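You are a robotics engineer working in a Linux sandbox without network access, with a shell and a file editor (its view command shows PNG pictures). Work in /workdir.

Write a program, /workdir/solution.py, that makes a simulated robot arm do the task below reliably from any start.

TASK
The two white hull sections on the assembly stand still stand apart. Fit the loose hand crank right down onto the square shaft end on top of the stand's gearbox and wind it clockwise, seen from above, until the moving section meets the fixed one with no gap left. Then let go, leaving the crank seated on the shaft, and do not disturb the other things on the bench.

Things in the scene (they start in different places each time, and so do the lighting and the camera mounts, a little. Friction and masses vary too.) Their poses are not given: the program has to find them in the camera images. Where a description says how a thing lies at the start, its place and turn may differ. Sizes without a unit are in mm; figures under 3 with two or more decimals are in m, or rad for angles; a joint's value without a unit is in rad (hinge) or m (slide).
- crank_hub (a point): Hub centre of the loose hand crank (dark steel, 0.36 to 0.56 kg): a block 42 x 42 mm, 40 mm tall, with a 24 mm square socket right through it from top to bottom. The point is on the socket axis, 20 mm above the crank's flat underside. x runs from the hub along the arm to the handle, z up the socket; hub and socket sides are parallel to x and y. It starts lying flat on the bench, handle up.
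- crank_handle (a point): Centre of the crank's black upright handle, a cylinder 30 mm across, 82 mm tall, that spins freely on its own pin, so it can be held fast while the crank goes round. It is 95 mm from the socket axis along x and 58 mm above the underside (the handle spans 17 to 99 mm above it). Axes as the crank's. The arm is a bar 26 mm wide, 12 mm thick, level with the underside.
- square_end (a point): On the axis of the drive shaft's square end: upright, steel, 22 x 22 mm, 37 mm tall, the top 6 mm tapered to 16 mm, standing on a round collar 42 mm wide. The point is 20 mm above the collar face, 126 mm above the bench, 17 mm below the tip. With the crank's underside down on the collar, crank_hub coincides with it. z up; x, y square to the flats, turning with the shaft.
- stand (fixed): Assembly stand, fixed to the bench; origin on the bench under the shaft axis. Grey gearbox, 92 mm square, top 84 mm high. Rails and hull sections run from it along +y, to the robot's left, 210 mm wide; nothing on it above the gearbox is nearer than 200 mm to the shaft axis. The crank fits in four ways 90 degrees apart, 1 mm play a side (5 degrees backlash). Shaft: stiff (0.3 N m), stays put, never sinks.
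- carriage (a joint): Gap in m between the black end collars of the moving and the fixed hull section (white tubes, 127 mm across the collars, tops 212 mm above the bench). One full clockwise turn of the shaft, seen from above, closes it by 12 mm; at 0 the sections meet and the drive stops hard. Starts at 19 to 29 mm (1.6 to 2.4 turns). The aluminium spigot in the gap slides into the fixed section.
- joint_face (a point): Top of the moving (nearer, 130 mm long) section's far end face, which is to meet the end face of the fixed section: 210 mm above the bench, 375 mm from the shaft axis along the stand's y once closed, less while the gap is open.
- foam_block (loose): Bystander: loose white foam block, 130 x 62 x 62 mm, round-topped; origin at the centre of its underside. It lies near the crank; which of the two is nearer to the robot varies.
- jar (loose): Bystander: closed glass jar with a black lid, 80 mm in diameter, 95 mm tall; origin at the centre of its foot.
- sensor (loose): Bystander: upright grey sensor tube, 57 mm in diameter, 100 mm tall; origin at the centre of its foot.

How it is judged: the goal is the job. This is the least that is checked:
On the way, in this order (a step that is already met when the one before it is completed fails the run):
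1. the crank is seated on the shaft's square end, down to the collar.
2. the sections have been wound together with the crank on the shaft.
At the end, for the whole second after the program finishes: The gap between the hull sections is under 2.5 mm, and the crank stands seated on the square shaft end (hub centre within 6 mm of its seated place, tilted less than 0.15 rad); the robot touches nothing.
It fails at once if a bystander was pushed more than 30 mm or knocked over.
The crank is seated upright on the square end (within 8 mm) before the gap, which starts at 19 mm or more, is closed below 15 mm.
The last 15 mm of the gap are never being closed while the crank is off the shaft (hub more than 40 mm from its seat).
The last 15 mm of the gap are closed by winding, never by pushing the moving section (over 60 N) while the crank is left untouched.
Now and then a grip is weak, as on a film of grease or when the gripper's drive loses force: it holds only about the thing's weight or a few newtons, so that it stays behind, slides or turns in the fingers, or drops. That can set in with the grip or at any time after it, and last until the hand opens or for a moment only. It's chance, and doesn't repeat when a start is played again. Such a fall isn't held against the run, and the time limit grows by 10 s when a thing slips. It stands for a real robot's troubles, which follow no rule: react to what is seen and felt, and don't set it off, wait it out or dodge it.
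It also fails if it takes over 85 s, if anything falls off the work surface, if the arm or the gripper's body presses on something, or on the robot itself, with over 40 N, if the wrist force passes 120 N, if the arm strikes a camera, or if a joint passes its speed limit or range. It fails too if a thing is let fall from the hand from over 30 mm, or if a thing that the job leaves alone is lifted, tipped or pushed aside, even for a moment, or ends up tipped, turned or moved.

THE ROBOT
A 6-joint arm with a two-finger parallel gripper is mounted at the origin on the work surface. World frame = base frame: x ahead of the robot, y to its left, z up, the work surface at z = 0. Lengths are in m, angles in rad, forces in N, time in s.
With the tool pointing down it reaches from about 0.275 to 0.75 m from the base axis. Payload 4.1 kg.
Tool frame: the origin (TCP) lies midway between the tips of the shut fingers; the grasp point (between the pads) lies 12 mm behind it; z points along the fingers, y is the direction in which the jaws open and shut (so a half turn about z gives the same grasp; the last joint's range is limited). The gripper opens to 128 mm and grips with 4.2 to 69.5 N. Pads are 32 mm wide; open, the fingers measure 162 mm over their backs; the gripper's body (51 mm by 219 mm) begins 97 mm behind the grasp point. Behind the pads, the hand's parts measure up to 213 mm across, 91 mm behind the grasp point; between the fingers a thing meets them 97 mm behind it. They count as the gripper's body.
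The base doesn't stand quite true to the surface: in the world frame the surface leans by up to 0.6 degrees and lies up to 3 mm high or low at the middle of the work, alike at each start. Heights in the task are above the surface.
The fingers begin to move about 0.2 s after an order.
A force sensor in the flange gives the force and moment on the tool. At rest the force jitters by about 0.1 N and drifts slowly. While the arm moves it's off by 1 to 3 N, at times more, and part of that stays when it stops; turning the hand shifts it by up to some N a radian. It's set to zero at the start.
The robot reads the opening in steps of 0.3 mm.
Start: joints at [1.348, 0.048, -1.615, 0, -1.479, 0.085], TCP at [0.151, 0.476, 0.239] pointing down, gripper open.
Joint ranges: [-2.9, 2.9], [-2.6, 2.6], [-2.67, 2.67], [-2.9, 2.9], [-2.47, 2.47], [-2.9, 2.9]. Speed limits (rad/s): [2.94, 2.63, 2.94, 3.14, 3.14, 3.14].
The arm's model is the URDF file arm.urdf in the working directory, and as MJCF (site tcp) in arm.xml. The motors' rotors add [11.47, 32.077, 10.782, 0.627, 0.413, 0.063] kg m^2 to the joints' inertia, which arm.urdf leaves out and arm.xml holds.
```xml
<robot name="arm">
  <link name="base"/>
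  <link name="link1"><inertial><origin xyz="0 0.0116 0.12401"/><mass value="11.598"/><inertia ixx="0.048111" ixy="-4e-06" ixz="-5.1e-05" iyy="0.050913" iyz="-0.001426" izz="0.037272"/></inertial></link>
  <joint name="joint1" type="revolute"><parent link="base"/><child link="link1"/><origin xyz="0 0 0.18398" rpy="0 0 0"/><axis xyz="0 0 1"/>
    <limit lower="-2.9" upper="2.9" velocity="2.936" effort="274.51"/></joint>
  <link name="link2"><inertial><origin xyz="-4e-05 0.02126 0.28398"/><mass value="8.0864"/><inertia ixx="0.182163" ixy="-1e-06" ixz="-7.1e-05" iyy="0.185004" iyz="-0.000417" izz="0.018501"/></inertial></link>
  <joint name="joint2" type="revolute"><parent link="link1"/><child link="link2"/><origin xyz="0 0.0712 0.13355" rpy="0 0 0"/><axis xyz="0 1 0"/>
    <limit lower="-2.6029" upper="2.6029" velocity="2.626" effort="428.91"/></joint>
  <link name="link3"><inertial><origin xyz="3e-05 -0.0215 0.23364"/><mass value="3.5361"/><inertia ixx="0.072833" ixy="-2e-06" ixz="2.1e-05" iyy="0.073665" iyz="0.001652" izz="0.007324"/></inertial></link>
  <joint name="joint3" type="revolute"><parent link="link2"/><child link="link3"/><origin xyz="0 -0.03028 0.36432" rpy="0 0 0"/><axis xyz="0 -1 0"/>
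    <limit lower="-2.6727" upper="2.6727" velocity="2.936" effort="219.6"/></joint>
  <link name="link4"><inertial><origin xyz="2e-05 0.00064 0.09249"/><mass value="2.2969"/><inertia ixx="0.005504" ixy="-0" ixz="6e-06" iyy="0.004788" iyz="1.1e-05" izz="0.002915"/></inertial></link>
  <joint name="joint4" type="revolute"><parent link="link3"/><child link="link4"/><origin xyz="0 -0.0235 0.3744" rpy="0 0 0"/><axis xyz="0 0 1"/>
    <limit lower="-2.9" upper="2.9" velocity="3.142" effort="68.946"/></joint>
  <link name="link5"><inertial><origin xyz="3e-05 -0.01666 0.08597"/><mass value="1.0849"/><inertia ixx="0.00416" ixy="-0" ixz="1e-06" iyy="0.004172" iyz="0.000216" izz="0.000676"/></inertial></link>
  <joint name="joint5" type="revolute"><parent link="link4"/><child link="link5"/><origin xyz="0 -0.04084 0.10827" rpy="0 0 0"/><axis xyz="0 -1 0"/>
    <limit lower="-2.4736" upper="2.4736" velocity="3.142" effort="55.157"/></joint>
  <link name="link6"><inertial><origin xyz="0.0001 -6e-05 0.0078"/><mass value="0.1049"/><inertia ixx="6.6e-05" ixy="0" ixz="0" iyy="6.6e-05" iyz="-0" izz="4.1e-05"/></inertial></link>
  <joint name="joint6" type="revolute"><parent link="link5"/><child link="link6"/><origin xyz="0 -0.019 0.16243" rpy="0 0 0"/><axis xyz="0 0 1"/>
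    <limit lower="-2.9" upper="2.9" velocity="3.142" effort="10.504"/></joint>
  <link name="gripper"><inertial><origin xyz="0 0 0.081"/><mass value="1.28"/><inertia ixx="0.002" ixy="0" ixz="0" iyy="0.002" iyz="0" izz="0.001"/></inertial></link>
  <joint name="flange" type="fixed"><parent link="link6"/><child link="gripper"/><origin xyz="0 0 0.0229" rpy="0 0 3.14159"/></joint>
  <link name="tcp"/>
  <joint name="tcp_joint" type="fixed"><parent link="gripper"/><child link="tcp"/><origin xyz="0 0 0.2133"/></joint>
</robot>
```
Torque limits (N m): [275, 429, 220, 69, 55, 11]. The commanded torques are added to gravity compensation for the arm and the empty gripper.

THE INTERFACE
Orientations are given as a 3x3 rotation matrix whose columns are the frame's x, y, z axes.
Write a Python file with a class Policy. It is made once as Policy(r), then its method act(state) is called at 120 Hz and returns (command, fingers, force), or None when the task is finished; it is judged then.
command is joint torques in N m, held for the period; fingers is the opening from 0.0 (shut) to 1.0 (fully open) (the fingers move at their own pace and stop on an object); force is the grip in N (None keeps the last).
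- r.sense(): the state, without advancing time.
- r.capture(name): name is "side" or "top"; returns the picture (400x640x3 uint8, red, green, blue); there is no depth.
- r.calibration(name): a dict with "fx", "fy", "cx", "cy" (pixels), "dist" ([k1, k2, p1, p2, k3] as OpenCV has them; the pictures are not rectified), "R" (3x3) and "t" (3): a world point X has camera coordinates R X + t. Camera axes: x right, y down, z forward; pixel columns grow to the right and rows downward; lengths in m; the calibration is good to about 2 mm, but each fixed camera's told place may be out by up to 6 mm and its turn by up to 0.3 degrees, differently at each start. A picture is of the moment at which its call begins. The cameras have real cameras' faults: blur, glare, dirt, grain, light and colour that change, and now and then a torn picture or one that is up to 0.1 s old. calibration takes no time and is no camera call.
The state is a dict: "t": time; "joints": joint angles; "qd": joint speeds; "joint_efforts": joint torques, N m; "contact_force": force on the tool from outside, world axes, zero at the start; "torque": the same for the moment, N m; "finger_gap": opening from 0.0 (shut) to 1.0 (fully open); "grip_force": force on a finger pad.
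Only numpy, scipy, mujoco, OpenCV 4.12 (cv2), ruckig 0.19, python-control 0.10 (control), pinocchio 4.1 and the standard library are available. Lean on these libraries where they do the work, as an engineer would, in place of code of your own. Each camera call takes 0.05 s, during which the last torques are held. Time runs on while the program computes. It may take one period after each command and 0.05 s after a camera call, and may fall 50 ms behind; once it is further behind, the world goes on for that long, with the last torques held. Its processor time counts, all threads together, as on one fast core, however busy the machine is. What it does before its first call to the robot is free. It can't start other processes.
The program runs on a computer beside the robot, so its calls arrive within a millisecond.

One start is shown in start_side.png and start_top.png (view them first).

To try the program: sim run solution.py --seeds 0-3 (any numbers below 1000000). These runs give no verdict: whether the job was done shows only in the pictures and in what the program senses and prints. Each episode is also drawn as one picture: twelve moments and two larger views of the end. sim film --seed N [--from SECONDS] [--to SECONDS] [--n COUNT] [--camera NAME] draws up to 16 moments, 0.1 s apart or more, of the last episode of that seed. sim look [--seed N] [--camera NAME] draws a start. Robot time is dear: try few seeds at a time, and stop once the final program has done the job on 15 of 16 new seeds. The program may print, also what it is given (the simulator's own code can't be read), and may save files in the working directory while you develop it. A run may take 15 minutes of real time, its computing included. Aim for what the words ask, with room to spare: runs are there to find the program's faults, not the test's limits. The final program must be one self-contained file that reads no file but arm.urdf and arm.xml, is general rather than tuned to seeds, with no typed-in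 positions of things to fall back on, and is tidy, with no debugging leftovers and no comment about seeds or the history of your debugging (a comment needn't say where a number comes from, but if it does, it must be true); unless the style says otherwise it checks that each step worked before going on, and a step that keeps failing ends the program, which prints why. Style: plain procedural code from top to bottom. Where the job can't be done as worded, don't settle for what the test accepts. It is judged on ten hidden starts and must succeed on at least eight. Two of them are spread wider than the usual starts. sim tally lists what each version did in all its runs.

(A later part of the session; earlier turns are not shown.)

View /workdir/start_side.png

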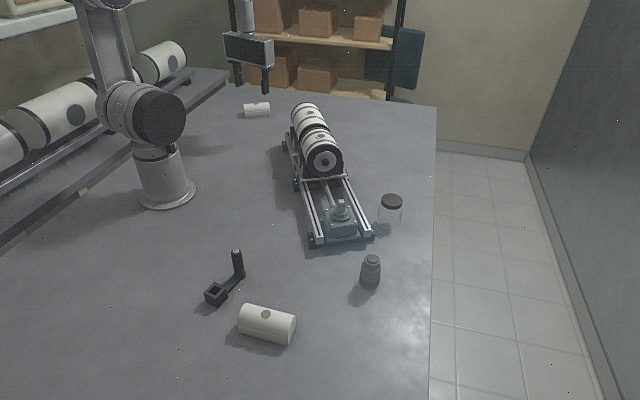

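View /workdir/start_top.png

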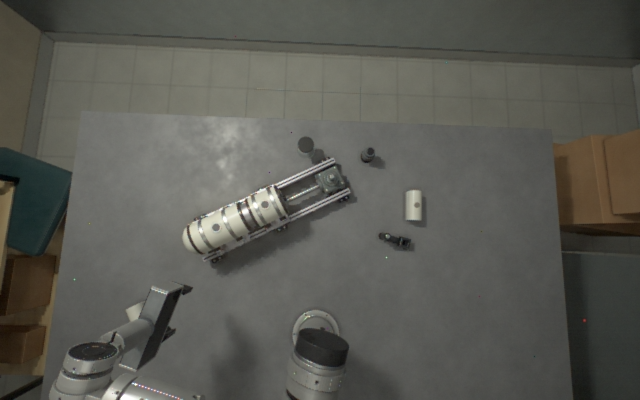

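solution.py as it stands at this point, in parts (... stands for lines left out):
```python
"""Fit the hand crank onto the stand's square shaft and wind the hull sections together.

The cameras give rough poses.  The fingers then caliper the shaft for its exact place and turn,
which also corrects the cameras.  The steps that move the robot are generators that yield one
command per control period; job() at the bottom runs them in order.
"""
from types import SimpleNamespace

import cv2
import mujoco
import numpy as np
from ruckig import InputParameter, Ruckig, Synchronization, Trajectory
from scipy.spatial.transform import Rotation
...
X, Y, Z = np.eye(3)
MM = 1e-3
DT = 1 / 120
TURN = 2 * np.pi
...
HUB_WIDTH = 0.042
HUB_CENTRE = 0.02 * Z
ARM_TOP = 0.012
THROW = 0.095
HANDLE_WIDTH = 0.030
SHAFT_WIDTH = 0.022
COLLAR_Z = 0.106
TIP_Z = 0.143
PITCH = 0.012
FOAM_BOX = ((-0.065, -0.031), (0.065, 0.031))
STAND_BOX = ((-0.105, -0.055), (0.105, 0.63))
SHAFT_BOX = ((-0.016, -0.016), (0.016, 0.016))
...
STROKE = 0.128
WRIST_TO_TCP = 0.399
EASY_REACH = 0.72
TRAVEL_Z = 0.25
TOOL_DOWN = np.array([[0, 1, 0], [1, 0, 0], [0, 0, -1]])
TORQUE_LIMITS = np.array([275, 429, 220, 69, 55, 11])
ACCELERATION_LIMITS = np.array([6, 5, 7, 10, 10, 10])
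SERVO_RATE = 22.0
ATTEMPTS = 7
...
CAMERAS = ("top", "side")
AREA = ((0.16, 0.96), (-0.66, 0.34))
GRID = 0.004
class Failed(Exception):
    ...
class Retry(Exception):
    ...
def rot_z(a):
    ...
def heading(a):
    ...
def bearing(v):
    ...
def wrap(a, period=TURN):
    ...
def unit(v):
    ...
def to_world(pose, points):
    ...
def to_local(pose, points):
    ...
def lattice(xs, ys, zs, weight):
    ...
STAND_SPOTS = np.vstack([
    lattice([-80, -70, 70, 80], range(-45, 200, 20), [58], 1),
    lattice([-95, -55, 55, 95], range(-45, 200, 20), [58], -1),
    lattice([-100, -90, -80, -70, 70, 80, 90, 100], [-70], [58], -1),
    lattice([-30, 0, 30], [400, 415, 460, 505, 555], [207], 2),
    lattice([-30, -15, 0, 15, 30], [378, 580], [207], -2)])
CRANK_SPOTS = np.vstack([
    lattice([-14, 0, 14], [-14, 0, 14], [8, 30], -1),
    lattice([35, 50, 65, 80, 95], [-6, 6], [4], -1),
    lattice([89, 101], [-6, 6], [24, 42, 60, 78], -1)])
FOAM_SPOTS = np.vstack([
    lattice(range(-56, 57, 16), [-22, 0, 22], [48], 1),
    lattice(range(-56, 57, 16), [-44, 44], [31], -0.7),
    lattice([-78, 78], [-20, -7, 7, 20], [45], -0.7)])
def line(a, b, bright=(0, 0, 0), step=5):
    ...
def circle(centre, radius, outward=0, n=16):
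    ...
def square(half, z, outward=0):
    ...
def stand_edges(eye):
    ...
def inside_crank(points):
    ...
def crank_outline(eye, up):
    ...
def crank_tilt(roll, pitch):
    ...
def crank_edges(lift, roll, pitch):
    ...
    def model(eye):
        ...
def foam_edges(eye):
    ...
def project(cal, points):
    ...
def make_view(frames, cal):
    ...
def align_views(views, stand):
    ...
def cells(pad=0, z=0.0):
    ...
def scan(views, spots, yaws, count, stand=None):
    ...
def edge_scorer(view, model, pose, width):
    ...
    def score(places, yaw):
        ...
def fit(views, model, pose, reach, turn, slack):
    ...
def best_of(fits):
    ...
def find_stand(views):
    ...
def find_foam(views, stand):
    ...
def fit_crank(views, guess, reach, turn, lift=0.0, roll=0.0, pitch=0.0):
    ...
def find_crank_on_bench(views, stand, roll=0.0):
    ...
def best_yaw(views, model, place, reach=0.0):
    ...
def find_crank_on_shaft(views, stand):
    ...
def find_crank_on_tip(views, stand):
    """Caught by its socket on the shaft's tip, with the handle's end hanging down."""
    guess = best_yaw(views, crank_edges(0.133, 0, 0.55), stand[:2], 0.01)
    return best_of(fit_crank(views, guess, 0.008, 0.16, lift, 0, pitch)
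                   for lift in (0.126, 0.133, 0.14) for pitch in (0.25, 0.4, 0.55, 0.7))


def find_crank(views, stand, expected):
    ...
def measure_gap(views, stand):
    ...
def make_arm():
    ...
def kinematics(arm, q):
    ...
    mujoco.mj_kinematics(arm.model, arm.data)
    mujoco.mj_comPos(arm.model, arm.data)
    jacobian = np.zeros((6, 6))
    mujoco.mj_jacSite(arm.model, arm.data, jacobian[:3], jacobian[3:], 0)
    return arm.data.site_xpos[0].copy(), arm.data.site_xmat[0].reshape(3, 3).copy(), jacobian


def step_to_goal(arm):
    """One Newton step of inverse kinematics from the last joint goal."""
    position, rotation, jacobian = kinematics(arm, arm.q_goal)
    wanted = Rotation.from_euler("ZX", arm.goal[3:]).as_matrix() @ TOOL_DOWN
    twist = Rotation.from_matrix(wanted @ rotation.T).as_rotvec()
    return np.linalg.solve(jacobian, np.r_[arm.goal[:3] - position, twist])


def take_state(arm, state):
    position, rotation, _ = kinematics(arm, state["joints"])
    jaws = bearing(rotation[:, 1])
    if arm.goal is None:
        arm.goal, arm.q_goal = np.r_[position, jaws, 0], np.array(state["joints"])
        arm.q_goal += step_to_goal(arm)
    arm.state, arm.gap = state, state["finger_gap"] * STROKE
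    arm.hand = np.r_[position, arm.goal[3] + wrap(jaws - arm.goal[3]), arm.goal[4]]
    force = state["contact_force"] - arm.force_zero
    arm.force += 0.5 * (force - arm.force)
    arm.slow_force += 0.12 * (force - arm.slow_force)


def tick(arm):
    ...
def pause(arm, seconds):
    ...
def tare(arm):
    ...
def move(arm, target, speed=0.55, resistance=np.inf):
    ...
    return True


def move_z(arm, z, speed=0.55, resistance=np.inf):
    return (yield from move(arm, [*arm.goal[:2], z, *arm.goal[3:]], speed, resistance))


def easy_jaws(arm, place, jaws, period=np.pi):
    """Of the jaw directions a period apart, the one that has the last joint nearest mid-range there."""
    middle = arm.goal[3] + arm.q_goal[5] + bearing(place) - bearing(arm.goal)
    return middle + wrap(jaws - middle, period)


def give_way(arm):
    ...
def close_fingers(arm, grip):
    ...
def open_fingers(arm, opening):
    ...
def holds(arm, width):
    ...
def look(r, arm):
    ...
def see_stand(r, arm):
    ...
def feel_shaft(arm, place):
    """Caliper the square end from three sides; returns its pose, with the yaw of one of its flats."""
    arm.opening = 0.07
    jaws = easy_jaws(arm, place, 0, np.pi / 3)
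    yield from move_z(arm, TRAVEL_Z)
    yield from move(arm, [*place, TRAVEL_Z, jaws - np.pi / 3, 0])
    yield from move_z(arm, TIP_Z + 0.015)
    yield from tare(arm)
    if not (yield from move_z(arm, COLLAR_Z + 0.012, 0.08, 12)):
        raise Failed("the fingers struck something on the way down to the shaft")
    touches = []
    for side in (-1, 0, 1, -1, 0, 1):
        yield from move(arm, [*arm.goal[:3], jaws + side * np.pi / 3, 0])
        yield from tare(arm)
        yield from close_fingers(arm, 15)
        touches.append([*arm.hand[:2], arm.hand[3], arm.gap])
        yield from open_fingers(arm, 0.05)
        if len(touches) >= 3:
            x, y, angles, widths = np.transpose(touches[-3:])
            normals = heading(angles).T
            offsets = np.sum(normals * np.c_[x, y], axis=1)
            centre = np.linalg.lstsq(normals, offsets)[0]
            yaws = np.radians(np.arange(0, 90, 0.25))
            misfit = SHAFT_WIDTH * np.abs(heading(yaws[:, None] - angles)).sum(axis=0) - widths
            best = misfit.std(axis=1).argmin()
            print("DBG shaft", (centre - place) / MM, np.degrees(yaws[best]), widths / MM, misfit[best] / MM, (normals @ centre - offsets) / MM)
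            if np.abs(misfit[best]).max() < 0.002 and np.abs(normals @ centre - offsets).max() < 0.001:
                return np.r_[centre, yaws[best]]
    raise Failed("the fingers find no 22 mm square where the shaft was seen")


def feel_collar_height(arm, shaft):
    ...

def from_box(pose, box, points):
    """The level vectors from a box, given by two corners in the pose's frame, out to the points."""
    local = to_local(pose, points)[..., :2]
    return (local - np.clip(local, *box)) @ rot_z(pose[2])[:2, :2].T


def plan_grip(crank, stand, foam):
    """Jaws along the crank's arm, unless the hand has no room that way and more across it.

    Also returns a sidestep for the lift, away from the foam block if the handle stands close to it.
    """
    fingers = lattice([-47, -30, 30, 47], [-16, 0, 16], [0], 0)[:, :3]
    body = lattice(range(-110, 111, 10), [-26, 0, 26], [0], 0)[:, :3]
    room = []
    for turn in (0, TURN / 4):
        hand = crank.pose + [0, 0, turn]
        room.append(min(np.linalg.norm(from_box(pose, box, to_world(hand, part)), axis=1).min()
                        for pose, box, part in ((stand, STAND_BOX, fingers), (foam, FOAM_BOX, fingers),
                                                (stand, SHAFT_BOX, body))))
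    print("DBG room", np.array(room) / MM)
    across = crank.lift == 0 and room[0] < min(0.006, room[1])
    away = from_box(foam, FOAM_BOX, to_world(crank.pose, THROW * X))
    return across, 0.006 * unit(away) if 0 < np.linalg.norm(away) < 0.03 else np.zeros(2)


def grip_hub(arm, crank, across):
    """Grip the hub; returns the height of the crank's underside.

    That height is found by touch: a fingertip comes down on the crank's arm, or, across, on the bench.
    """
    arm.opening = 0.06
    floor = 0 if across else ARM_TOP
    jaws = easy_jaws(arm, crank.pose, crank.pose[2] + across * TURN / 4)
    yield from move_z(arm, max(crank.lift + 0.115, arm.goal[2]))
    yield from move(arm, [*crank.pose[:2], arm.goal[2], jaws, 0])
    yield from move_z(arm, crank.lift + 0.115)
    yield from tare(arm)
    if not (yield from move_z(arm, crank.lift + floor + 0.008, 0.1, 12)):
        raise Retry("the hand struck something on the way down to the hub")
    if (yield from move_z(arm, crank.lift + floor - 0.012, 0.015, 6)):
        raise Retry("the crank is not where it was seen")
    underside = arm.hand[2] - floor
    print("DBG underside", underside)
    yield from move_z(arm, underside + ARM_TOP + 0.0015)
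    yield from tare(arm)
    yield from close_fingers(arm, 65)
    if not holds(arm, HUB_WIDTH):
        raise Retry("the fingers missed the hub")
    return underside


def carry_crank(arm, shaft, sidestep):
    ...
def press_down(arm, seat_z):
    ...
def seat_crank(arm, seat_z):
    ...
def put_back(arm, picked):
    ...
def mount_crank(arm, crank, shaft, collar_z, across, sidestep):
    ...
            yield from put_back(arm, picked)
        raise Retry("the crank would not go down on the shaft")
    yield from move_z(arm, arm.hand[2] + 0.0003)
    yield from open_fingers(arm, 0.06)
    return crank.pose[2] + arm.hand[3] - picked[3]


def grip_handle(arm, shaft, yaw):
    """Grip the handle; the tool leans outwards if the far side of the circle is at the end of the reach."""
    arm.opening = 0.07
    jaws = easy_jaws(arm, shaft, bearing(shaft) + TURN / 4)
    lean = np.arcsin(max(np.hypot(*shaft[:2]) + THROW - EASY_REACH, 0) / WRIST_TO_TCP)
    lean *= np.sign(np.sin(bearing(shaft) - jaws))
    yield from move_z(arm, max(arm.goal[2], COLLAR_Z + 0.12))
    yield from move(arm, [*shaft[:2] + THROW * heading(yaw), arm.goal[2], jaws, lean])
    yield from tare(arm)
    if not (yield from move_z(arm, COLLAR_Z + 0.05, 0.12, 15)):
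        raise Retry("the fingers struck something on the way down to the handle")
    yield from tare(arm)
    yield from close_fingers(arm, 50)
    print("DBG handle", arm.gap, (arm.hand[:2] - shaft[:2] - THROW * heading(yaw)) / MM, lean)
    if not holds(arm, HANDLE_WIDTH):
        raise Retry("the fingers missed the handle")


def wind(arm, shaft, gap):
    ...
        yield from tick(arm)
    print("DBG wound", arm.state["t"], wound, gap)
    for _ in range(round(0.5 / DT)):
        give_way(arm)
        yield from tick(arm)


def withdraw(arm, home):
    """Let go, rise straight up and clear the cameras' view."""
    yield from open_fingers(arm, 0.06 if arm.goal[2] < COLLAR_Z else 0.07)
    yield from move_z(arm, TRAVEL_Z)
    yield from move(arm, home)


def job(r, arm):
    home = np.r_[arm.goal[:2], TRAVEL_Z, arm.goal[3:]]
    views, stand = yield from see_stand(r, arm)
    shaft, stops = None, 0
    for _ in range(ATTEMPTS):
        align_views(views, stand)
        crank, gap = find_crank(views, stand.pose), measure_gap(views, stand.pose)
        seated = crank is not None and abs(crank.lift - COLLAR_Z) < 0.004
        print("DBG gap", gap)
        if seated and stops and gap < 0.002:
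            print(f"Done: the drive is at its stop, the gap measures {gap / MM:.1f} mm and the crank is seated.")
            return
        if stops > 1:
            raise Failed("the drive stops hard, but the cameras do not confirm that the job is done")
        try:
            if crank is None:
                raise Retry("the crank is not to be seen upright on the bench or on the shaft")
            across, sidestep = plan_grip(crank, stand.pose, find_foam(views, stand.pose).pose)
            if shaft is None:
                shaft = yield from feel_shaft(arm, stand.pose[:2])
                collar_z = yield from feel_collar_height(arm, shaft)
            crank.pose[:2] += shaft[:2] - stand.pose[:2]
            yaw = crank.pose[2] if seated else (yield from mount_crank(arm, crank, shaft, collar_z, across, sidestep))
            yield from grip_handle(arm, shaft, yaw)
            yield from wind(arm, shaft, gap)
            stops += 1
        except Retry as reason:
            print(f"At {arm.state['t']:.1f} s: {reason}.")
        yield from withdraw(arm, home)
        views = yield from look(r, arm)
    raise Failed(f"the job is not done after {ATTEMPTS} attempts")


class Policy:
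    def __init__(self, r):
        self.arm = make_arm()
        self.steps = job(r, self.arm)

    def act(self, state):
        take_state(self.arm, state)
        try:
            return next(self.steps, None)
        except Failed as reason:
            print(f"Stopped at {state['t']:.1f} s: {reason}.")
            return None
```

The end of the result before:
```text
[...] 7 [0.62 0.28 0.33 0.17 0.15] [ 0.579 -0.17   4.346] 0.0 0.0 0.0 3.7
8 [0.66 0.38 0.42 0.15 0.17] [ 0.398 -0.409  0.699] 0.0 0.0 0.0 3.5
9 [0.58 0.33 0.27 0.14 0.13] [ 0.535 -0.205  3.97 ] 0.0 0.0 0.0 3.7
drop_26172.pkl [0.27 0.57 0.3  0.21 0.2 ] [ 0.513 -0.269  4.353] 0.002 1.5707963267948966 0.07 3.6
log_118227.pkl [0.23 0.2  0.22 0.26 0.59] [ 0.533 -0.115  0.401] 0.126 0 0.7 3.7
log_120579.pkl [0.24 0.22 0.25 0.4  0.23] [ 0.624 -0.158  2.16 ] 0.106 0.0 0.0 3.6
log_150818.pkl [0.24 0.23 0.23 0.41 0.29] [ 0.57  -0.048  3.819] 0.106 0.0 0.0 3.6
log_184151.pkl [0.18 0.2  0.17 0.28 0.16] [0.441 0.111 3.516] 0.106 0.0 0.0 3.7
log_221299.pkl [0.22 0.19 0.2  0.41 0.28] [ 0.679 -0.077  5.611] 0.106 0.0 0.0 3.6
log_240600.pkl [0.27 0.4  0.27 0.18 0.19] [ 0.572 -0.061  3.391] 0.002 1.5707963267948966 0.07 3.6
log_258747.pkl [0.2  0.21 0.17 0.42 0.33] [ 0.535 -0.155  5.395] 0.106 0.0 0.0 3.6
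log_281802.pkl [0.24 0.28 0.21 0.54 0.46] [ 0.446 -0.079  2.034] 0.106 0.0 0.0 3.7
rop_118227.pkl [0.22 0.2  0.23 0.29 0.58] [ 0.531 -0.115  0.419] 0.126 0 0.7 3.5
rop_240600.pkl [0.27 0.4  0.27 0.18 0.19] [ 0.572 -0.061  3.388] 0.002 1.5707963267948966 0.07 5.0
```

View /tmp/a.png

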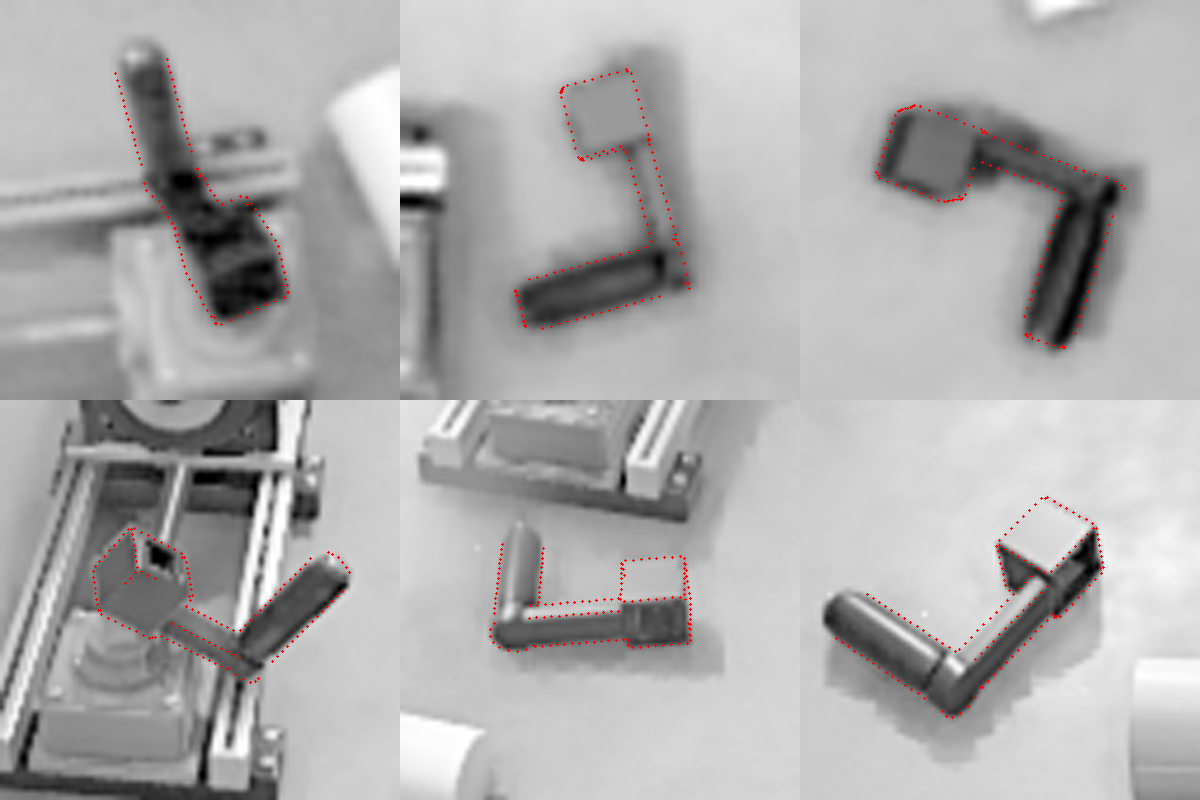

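```bash
cd /workdir; python - <<'E'
s=open('solution.py').read()
def rep(a,b):
    global s
    assert s.count(a)==1,(s.count(a),a); s=s.replace(a,b)
def between(a,b,new):
    global s
    i=s.index(a); j=s.index(b,i); s=s[:i]+new+s[j:]
rep("crank_edges(0.133, 0, 0.55), stand[:2], 0.01)","crank_edges(0.126, 0, 0.65), stand[:2], 0.016)")
rep("(0.126, 0.133, 0.14) for pitch in (0.25, 0.4, 0.55, 0.7))","(0.12, 0.126, 0.132) for pitch in (0.45, 0.6, 0.72, 0.85))")
rep("from types import","from itertools import pairwise, product\nfrom types import")
between("def step_to_goal","def take_state",'''def step_to(arm, q, pose):
    """One Newton step of inverse kinematics from the joint angles q to the hand pose."""
    position, rotation, jacobian = kinematics(arm, q)
    wanted = Rotation.from_euler("ZX", pose[3:]).as_matrix() @ TOOL_DOWN
    twist = Rotation.from_matrix(wanted @ rotation.T).as_rotvec()
    return np.linalg.solve(jacobian, np.r_[pose[:3] - position, twist])


def joint_margin(arm, poses):
    """How far, in rad, a path from the goal stays from joint limits and a straight elbow or wrist."""
    q, margin = arm.q_goal, np.inf
    for start, end in pairwise([arm.goal, *poses]):
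        for pose in np.linspace(start, end, 3 + int(np.abs((end - start) * [25, 25, 25, 6, 12]).max()))[1:]:
            q = q + step_to(arm, q, pose)
            margin = min(margin, *(arm.model.jnt_range[:, 1] - np.abs(q)), -q[2], -q[4])
            if margin < 0:
                return margin
    return margin


''')
s=s.replace("step_to_goal(arm)","step_to(arm, arm.q_goal, arm.goal)")
rep("def grip_handle",'''def plan_righting(arm, crank, stand, foam):
    """Hand poses that take a tilted crank by the hub and stand it up on a clear part of the bench.

    The jaws close along the axis of the tilt, and the tool's lean changes by the tilt.
    """
    tilt, axis = (crank.roll, crank.pose[2]) if crank.roll else (crank.pitch, crank.pose[2] + TURN / 4)
    off_arm = 0.01 * crank_tilt(crank.roll, 0)[:, 2] if crank.roll else 0
    grasp = to_world(crank.pose, HUB_CENTRE + (crank.lift - 0.004) * Z + off_arm)
    footprint = lattice([-110, 0, 110], range(0, 451, 50), [0], 0)[:, :3]
    plans = []
    for side, share, radius, towards in product((1, -1), (0.22, 0.4), (0.5, 0.58), (-0.9, -1.15)):
        first_jaws = easy_jaws(arm, grasp, axis + (side < 0) * np.pi, TURN)
        first_lean, last_lean = side * share * tilt, side * (share - 1) * tilt
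        spot = radius * heading(towards)
        last_jaws = easy_jaws(arm, spot, towards + (last_lean < 0) * np.pi, TURN)  # leaning away from the stand
        taken = to_world([*spot, towards], footprint * [1, -1, 1])
        if min(clearance(stand, STAND_BOX, taken), clearance(foam, FOAM_BOX, taken)) > 0.04:
            path = np.array([[*grasp[:2], TRAVEL_Z, first_jaws, first_lean], [*grasp, first_jaws, first_lean],
                             [*grasp[:2], 0.21, first_jaws, first_lean], [*spot, 0.21, last_jaws, last_lean],
                             [*spot, 0.055, last_jaws, last_lean], [*spot, 0.005, last_jaws, last_lean]])
            plans.append((joint_margin(arm, path), path))
    margin, path = max(plans, key=lambda plan: plan[0], default=(0, None))
    print("DBG righting", margin, path)
    if margin < 0.1:
        raise Failed("the fallen crank lies where the arm cannot stand it up")
    return path


def right_crank(arm, path):
    over, grasp, lifted, across, low, down = path
    arm.opening = 0.062
    yield from move(arm, over)
    yield from tare(arm)
    if not (yield from move(arm, grasp, 0.12, 15)):
        raise Retry("the hand struck something on the way down to the fallen crank")
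    yield from tare(arm)
    yield from close_fingers(arm, 69)
    if not holds(arm, HUB_WIDTH):
        raise Retry("the fingers missed the hub of the fallen crank")
    if not (yield from move_z(arm, grasp[2] + 0.025, 0.05, 35)):
        raise Retry("the fallen crank is caught fast")
    for pose in (lifted, across, low):
        yield from move(arm, pose, 0.4)
        if not holds(arm, HUB_WIDTH):
            raise Retry("the crank slipped from the hand")
    yield from tare(arm)
    yield from move(arm, down, 0.03, 14)


def grip_handle''')
rep('''def plan_grip''','''def clearance(pose, box, points):
    return np.linalg.norm(from_box(pose, box, points), axis=1).min()


def plan_grip''')
between("        room.append(","    print(\"DBG room",'''        room.append(min(clearance(stand, STAND_BOX, to_world(hand, fingers)),
                        clearance(foam, FOAM_BOX, to_world(hand, fingers)),
                        clearance(stand, SHAFT_BOX, to_world(hand, body))))
''')
between("def withdraw","class Policy",'''def withdraw(arm, home):
    """Let go, rise straight up and clear the cameras' view."""
    yield from open_fingers(arm, 0.062)
    yield from move_z(arm, TRAVEL_Z)
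    if abs(arm.goal[4]) > 0.3:
        yield from move(arm, [*arm.goal[:4], 0])
    if abs(bearing(home) - bearing(arm.goal)) > 1.7:  # a straight line would pass too near the base
        halfway = (arm.goal + home) / 2
        yield from move(arm, [*0.45 * unit(halfway[:2]), *halfway[2:]])
    yield from move(arm, home)


def job(r, arm):
    home = np.r_[arm.goal[:2], TRAVEL_Z, arm.goal[3:]]
    views, stand = yield from see_stand(r, arm)
    shaft, expected, stops = None, "bench", 0
    for _ in range(ATTEMPTS):
        align_views(views, stand)
        crank, gap = find_crank(views, stand.pose, expected), measure_gap(views, stand.pose)
        seated = crank is not None and abs(crank.lift - COLLAR_Z) < 0.004
        print("DBG gap", gap, crank and (crank.pose, round(crank.score, 2), crank.lift, crank.roll, crank.pitch))
        if seated and stops and gap < 0.002:
            print(f"Done: the drive is at its stop, the gap measures {gap / MM:.1f} mm and the crank is seated.")
            return
        if stops > 1:
            raise Failed("the drive stops hard, but the cameras do not confirm that the job is done")
        try:
            if crank is None:
                raise Retry("the crank is not to be seen on the bench or on the shaft")
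            foam = find_foam(views, stand.pose).pose
            if shaft is None:
                shaft = yield from feel_shaft(arm, stand.pose[:2])
                collar_z = yield from feel_collar_height(arm, shaft)
            correction = np.r_[shaft[:2] - stand.pose[:2], 0]
            crank.pose += correction
            obstacles = stand.pose + correction, foam + correction
            expected = None
            if crank.roll or crank.pitch:
                yield from right_crank(arm, plan_righting(arm, crank, *obstacles))
                expected = "bench"
            else:
                yaw = crank.pose[2]
                if not seated:
                    yaw = yield from mount_crank(arm, crank, shaft, collar_z, *plan_grip(crank, *obstacles))
                expected = "shaft"
                yield from grip_handle(arm, shaft, yaw)
                yield from wind(arm, shaft, gap)
                stops += 1
        except Retry as reason:
            print(f"At {arm.state['t']:.1f} s: {reason}.")
        yield from withdraw(arm, home)
        views = yield from look(r, arm)
    raise Failed(f"the job is not done after {ATTEMPTS} attempts")


''')
open('solution.py','w').write(s)
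E
cat > dev/k.py <<'E'
import sys,os,io,contextlib,time; sys.path.insert(0,'/workdir'); os.chdir('/workdir')
from solution import *
arm=make_arm(); take_state(arm,dict(joints=np.array([1.348,0.048,-1.615,0,-1.479,0.085]),finger_gap=1,contact_force=np.zeros(3)))
rng=np.random.default_rng(0); bad=0; mr=[]; t=time.process_time()
for i in range(150):
    tip=i%3==0; st=np.array([rng.uniform(.44,.68),rng.uniform(-.16,.11),0])
    p=np.r_[st[:2],rng.uniform(0,TURN)] if tip else np.array([rng.uniform(.36,.63),rng.uniform(-.42,-.1),rng.uniform(0,TURN)])
    c=SimpleNamespace(pose=p,roll=0 if tip else rng.choice([-1,1])*TURN/4,pitch=.7 if tip else .07,lift=.126 if tip else .002)
    try:
        with contextlib.redirect_stdout(io.StringIO()): path=plan_righting(arm,c,st,np.array([rng.uniform(.35,.65),rng.uniform(-.35,-.24),0]))
        P=np.vstack([arm.goal,path]); mr.append([round(joint_margin(arm,path),2),min(np.hypot(*np.linspace(a,b,20)[:,:2].T).min() for a,b in pairwise(P))])
    except Failed: bad+=1; print(p.round(2),c.roll)
print(bad,np.percentile(mr,[0,10,50,90],axis=0),(time.process_time()-t)/150)
E
python dev/k.py
```

```text
[ 0.61 -0.3   0.66] 1.5707963267948966
[ 0.61 -0.41  4.6 ] -1.5707963267948966
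[ 0.57 -0.38  3.93] -1.5707963267948966
[ 0.54 -0.42  1.15] 1.5707963267948966
4 [[0.21       0.25849641]
 [0.45       0.30055705]
 [0.59       0.36242588]
 [0.81       0.42826118]] 0.43095988314
```

```bash
cd /workdir; python - <<'E'
s=open('solution.py').read()
def rep(a,b):
    global s
    assert s.count(a)==1,(s.count(a),a); s=s.replace(a,b)
rep('''    if abs(bearing(home) - bearing(arm.goal)) > 1.7:  # a straight line would pass too near the base
        halfway = (arm.goal + home) / 2
        yield from move(arm, [*0.45 * unit(halfway[:2]), *halfway[2:]])
    yield from move(arm, home)
''','''    yield from travel(arm, home)
''')
rep('''def easy_jaws''','''def travel(arm, target):
    """Move across the bench, round the base where a straight line would pass near it."""
    if abs(bearing(target) - bearing(arm.goal)) > 1.7:
        halfway = (arm.goal + target) / 2
        yield from move(arm, [*0.45 * unit(halfway[:2]), *halfway[2:]])
    yield from move(arm, target)


def easy_jaws''')
rep("yield from move(arm, over)","yield from travel(arm, over)")
rep("yield from move(arm, [*crank.pose[:2], arm.goal[2], jaws, 0])","yield from travel(arm, [*crank.pose[:2], arm.goal[2], jaws, 0])")
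rep("yield from move(arm, [*place, TRAVEL_Z,","yield from travel(arm, [*place, TRAVEL_Z,")
rep("yield from move(arm, [*shaft[:2] + THROW","yield from travel(arm, [*shaft[:2] + THROW")
open('solution.py','w').write(s)
E
cat solution.py dev/tail.py dev/inject.py > injected.py; (sim run injected.py --seeds 0-2; sim run injected.py --seeds 8,12) 2>&1| grep -vE "DBG (room|stand|shaft|collar)" | cut -c1-330
```

```text
seed 0: ran (73.42 s, 4.03 s of it while the program computed)
  peaks (forces smoothed over 0.04 s; joint_speed as a share of its limit): {'wrist_N': 24.47, 'joint_speed': 0.69}
  printed:
    FAULT droplift
    DBG gap 0.024 (array([ 0.536, -0.306,  4.022]), np.float64(0.62), 0.0, 0.0, 0.0)
    DBG underside -0.002670136256124934
    DBG weight 4.555915905518441 [0. 0.] 0.041593525291828796
    INJECT 18.1917
    At 18.7 s: the crank slipped from the hand.
    DBG all namespace(pose=array([ 0.513, -0.27 ,  4.359]), places=array([[ 0.512, -0.27 ],
           [ 0.513, -0.27 ]]), score=np.float64(0.5715491846026945), lift=0.002, roll=1.5707963267948966, pitch=0.07) namespace(pose=array([0.603, 0.072, 4.962]), places=array([[0.603, 0.072],
           [0.603, 0.072]]), score=np.float64(0.20716329501450736), lift=np.float64(0.143), roll=0.0, pitch=0.0)
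    DBG gap 0.024 (array([ 0.513, -0.27 ,  4.359]), np.float64(0.57), 0.002, 1.5707963267948966, 0.07)
    DBG righting 0.5316237815977851 [[ 0.502 -0.268  0.25  -1.924  0.346]
     [ 0.502 -0.268  0.018 -1.924  0.346]
     [ 0.502 -0.268  0.21  -1.924  0.346]
     [ 0.204 -0.456  0.21  -4.292 -1.225]
     [ 0.204 -0.456  0.055 -4.292 -1.225]
     [ 0.204 -0.456  0.005 -4.292 -1.225]]
    DBG gap 0.02425 (array([ 0.203, -0.454,  1.913]), np.float64(0.62), 0.0, 0.0, 0.0)
    DBG underside -0.0022772123116076466
    DBG weight 4.710541333033706 [0. 0.] 0.041593525291828796
    DBG press 55.575 True [  0.072   0.066 -65.055   0.559] 0.33435889000846264
    DBG handle 0.02905849027237354 [0.011 0.27 ] 0.0
    DBG wound 67.9167 0.023785287416285876 0.02425
    DBG gap 0.00075 (array([0.595, 0.076, 2.646]), np.float64(0.35), np.float64(0.106), 0.0, 0.0)
    Done: the drive is at its stop, the gap measures 0.8 mm and the crank is seated.
    LOG 26172
seed 1: stopped at 95.01 s: out of time (95.01 s, 5.78 s of it while the program computed)
  peaks (forces smoothed over 0.04 s; joint_speed as a share of its limit): {'wrist_N': 28.23, 'joint_speed': 0.68}
  printed:
    FAULT dropmid
    DBG gap 0.0235 (array([ 0.603, -0.28 ,  3.284]), np.float64(0.51), 0.0, 0.0, 0.0)
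    DBG underside -0.0024901831763180955
    DBG weight 2.1209217697036222 [ 0.001 -0.006] 0.041593525291828796
    At 18.9 s: the crank did not come up with the hand.
    DBG all namespace(pose=array([ 0.603, -0.281,  3.264]), places=array([[ 0.602, -0.281],
           [ 0.603, -0.282]]), score=np.float64(0.5202995632957089), lift=0.0, roll=0.0, pitch=0.0) namespace(pose=array([0.469, 0.088, 5.465]), places=array([[0.469, 0.088],
           [0.468, 0.088]]), score=np.float64(0.18929035619260887), lift=0.12, roll=0, pitch=0.6)
    DBG gap 0.0235 (array([ 0.603, -0.281,  3.264]), np.float64(0.52), 0.0, 0.0, 0.0)
    DBG underside -0.0024980716134277055
    DBG weight 5.294847605360008 [ 0.001 -0.006] 0.041593525291828796
    INJECT 32.3
    At 33.5 s: the crank slipped from the hand.
    DBG all namespace(pose=array([ 0.571, -0.068,  3.327]), places=array([[ 0.57 , -0.068],
           [ 0.572, -0.069]]), score=np.float64(0.41467789198260196), lift=0.002, roll=1.5707963267948966, pitch=0.07) namespace(pose=array([0.47 , 0.085, 1.456]), places=array([[0.47 , 0.085],
           [0.471, 0.086]]), score=np.float64(0.17864797745376365), lift=np.float64(0.1245), roll=0.0, pitch=0.0)
    DBG gap 0.0235 (array([ 0.571, -0.068,  3.327]), np.float64(0.41), 0.002, 1.5707963267948966, 0.07)
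    DBG righting 0.5926455635509584 [[ 0.572 -0.06   0.25   0.185 -0.628]
     [ 0.572 -0.06   0.018  0.185 -0.628]
     [ 0.572 -0.06   0.21   0.185 -0.628]
     [ 0.361 -0.454  0.21  -0.9    0.942]
     [ 0.361 -0.454  0.055 -0.9    0.942]
     [ 0.361 -0.454  0.005 -0.9    0.942]]
    DBG gap 0.0235 (array([ 0.358, -0.452,  2.181]), np.float64(0.58), 0.0, 0.0, 0.0)
    DBG underside -0.0026787691484765515
    DBG weight 5.544919194846304 [0. 0.] 0.041593525291828796
    DBG press 68.375 True [  2.174  -0.656 -64.208   0.49 ] 0.45236197863715577
    DBG handle 0.029343377431906615 [0.243 1.551] 0.0
    DBG wound 80.5583 0.02308165503630068 0.0235
    DBG gap 0.001 (array([0.47 , 0.087, 2.199]), np.float64(0.31), np.float64(0.11216666666666666), 0.0, 0.0)
    LOG 240600
    DBG underside 0.10486572489785374
    DBG press 90.5167 True [ 0.504 -1.023 -0.088  0.947] -0.8826609838031435
    DBG handle 0.02905849027237354 [0.067 0.935] 0.0
    DBG wound 94.7417 0.0005737954527260441 0.001
seed 2: ran (69.38 s, 3.92 s of it while the program computed)
  peaks (forces smoothed over 0.04 s; joint_speed as a share of its limit): {'wrist_N': 23.92, 'joint_speed': 0.74}
  printed:
    FAULT dropover
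    DBG gap 0.02125 (array([ 0.343, -0.313,  1.065]), np.float64(0.59), 0.0, 0.0, 0.0)
    DBG underside -0.0019169335272781092
    DBG weight 4.054266833245207 [0. 0.] 0.041593525291828796
    INJECT 20.325
    At 20.6 s: the crank slipped from the hand.
    DBG all namespace(pose=array([ 0.792, -0.216,  1.559]), places=array([[ 0.793, -0.216],
           [ 0.792, -0.216]]), score=np.float64(0.22616801746213844), lift=0.002, roll=-1.5707963267948966, pitch=0.07) namespace(pose=array([ 0.531, -0.114,  0.332]), places=array([[ 0.532, -0.115],
           [ 0.531, -0.113]]), score=np.float64(0.5783798456561107), lift=0.126, roll=0, pitch=0.72)
    DBG gap 0.02125 (array([ 0.531, -0.114,  0.332]), np.float64(0.58), 0.126, 0, 0.72)
    DBG righting 0.8025828304324802 [[ 0.525 -0.116  0.25  -1.239 -0.158]
     [ 0.525 -0.116  0.142 -1.239 -0.158]
     [ 0.525 -0.116  0.21  -1.239 -0.158]
     [ 0.361 -0.454  0.21  -0.9    0.562]
     [ 0.361 -0.454  0.055 -0.9    0.562]
     [ 0.361 -0.454  0.005 -0.9    0.562]]
    DBG gap 0.02125 (array([ 0.365, -0.456,  0.67 ]), np.float64(0.63), 0.0, 0.0, 0.0)
    DBG underside -0.002903130890767925
    DBG weight 4.690184907189911 [0. 0.] 0.041593525291828796
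    DBG press 52.2 True [  0.168  -0.235 -65.563   0.453] 0.22605117909027528
    DBG handle 0.02905849027237354 [0.098 0.011] 0.0
    DBG wound 63.6417 0.020677577738017962 0.02125
    DBG gap 0.00125 (array([ 0.513, -0.119,  2.326]), np.float64(0.4), np.float64(0.106), 0.0, 0.0)
    Done: the drive is at its stop, the gap measures 1.2 mm and the crank is seated.
    LOG 118227
seed 0 drawn, picture: /workdir/pics/film_40_0.png
seed 1 drawn, picture: /workdir/pics/film_40_1.png
seed 2 drawn, picture: /workdir/pics/film_40_2.png
3 run
seed 8: ran (89.93 s, 7.48 s of it while the program computed)
  peaks (forces smoothed over 0.04 s; joint_speed as a share of its limit): {'wrist_N': 22.38, 'joint_speed': 0.66}
  printed:
    FAULT dropmid
    DBG gap 0.022750000000000003 (array([ 0.398, -0.409,  0.7  ]), np.float64(0.66), 0.0, 0.0, 0.0)
    DBG underside -0.0026860571634152626
    DBG weight 5.449271917358847 [0. 0.] 0.041593525291828796
    INJECT 19.3583
    At 20.4 s: the crank slipped from the hand.
    DBG all namespace(pose=array([ 0.447, -0.264,  1.331]), places=array([[ 0.447, -0.264],
           [ 0.447, -0.263]]), score=np.float64(0.4920903260259511), lift=0.002, roll=1.5707963267948966, pitch=0.07) namespace(pose=array([ 0.447, -0.111,  4.712]), places=array([[ 0.446, -0.111],
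           [ 0.448, -0.111]]), score=np.float64(0.1905656265477172), lift=0.12, roll=0, pitch=0.45)
    DBG gap 0.022750000000000003 (array([ 0.447, -0.264,  1.331]), np.float64(0.49), 0.002, 1.5707963267948966, 0.07)
    DBG righting 0.5301281488119085 [[ 0.459 -0.259  0.25  -1.81  -0.346]
     [ 0.459 -0.259  0.018 -1.81  -0.346]
     [ 0.459 -0.259  0.21  -1.81  -0.346]
     [ 0.361 -0.454  0.21  -0.9    1.225]
     [ 0.361 -0.454  0.055 -0.9    1.225]
     [ 0.361 -0.454  0.005 -0.9    1.225]]
    DBG gap 0.022750000000000003 (array([ 0.36 , -0.459,  2.249]), np.float64(0.64), 0.0, 0.0, 0.0)
    DBG underside -0.0026798949844111415
    DBG weight 1.3032672750238574 [0. 0.] 0.04187841245136187
    At 50.8 s: the crank did not come up with the hand.
    DBG all namespace(pose=array([ 0.359, -0.458,  2.243]), places=array([[ 0.359, -0.458],
           [ 0.36 , -0.458]]), score=np.float64(0.6449244188104577), lift=0.0, roll=0.0, pitch=0.0) namespace(pose=array([ 0.467, -0.083,  5.452]), places=array([[ 0.467, -0.083],
           [ 0.467, -0.083]]), score=np.float64(0.20228863340280087), lift=0.132, roll=0, pitch=0.72)
    DBG gap 0.022750000000000003 (array([ 0.359, -0.458,  2.243]), np.float64(0.64), 0.0, 0.0, 0.0)
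    DBG underside -0.0026712332864350548
    DBG weight 5.405104035056275 [0. 0.] 0.041593525291828796
    DBG press 70.2167 True [  0.143   0.51  -65.145   0.365] 0.3428551318968853
    DBG handle 0.02905849027237354 [0.056 0.041] 0.0
    DBG wound 83.275 0.023006265852730745 0.022750000000000003
    LOG 281802
    DBG gap 0.0 (array([ 0.443, -0.079,  3.649]), np.float64(0.43), np.float64(0.106), 0.0, 0.0)
    Done: the drive is at its stop, the gap measures 0.0 mm and the crank is seated.
    LOG 281802
seed 12: ran (26.69 s, 2.96 s of it while the program computed)
  peaks (forces smoothed over 0.04 s; joint_speed as a share of its limit): {'wrist_N': 23.61, 'joint_speed': 0.58}
  printed:
    FAULT droptop
    DBG gap 0.02675 (array([ 0.55 , -0.291,  4.63 ]), np.float64(0.55), 0.0, 0.0, 0.0)
    DBG underside -0.002744900868904155
    DBG weight 4.655908577251496 [0. 0.] 0.041593525291828796
    INJECT 18.8083
    At 20.1 s: the crank slipped from the hand.
    DBG all namespace(pose=array([ 0.615, -0.274,  4.064]), places=array([[ 0.613, -0.272],
           [ 0.617, -0.275]]), score=np.float64(0.4958205639809046), lift=0.002, roll=-1.5707963267948966, pitch=0.07) namespace(pose=array([ 0.448, -0.027,  5.461]), places=array([[ 0.449, -0.028],
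           [ 0.448, -0.026]]), score=np.float64(0.12874411548770168), lift=0.126, roll=0, pitch=0.72)
    DBG gap 0.02675 (array([ 0.615, -0.274,  4.064]), np.float64(0.5), 0.002, -1.5707963267948966, 0.07)
    DBG righting -0.0656401590355909 [[ 0.628 -0.282  0.25   0.923  0.346]
     [ 0.628 -0.282  0.018  0.923  0.346]
     [ 0.628 -0.282  0.21   0.923  0.346]
     [ 0.311 -0.392  0.21  -4.042 -1.225]
     [ 0.311 -0.392  0.055 -4.042 -1.225]
     [ 0.311 -0.392  0.005 -4.042 -1.225]]
    Stopped at 23.3 s: the fallen crank lies where the arm cannot stand it up.
    LOG 11849
seed 8 drawn, picture: /workdir/pics/film_42_8.png
seed 12 drawn, picture: /workdir/pics/film_42_12.png
2 run
```

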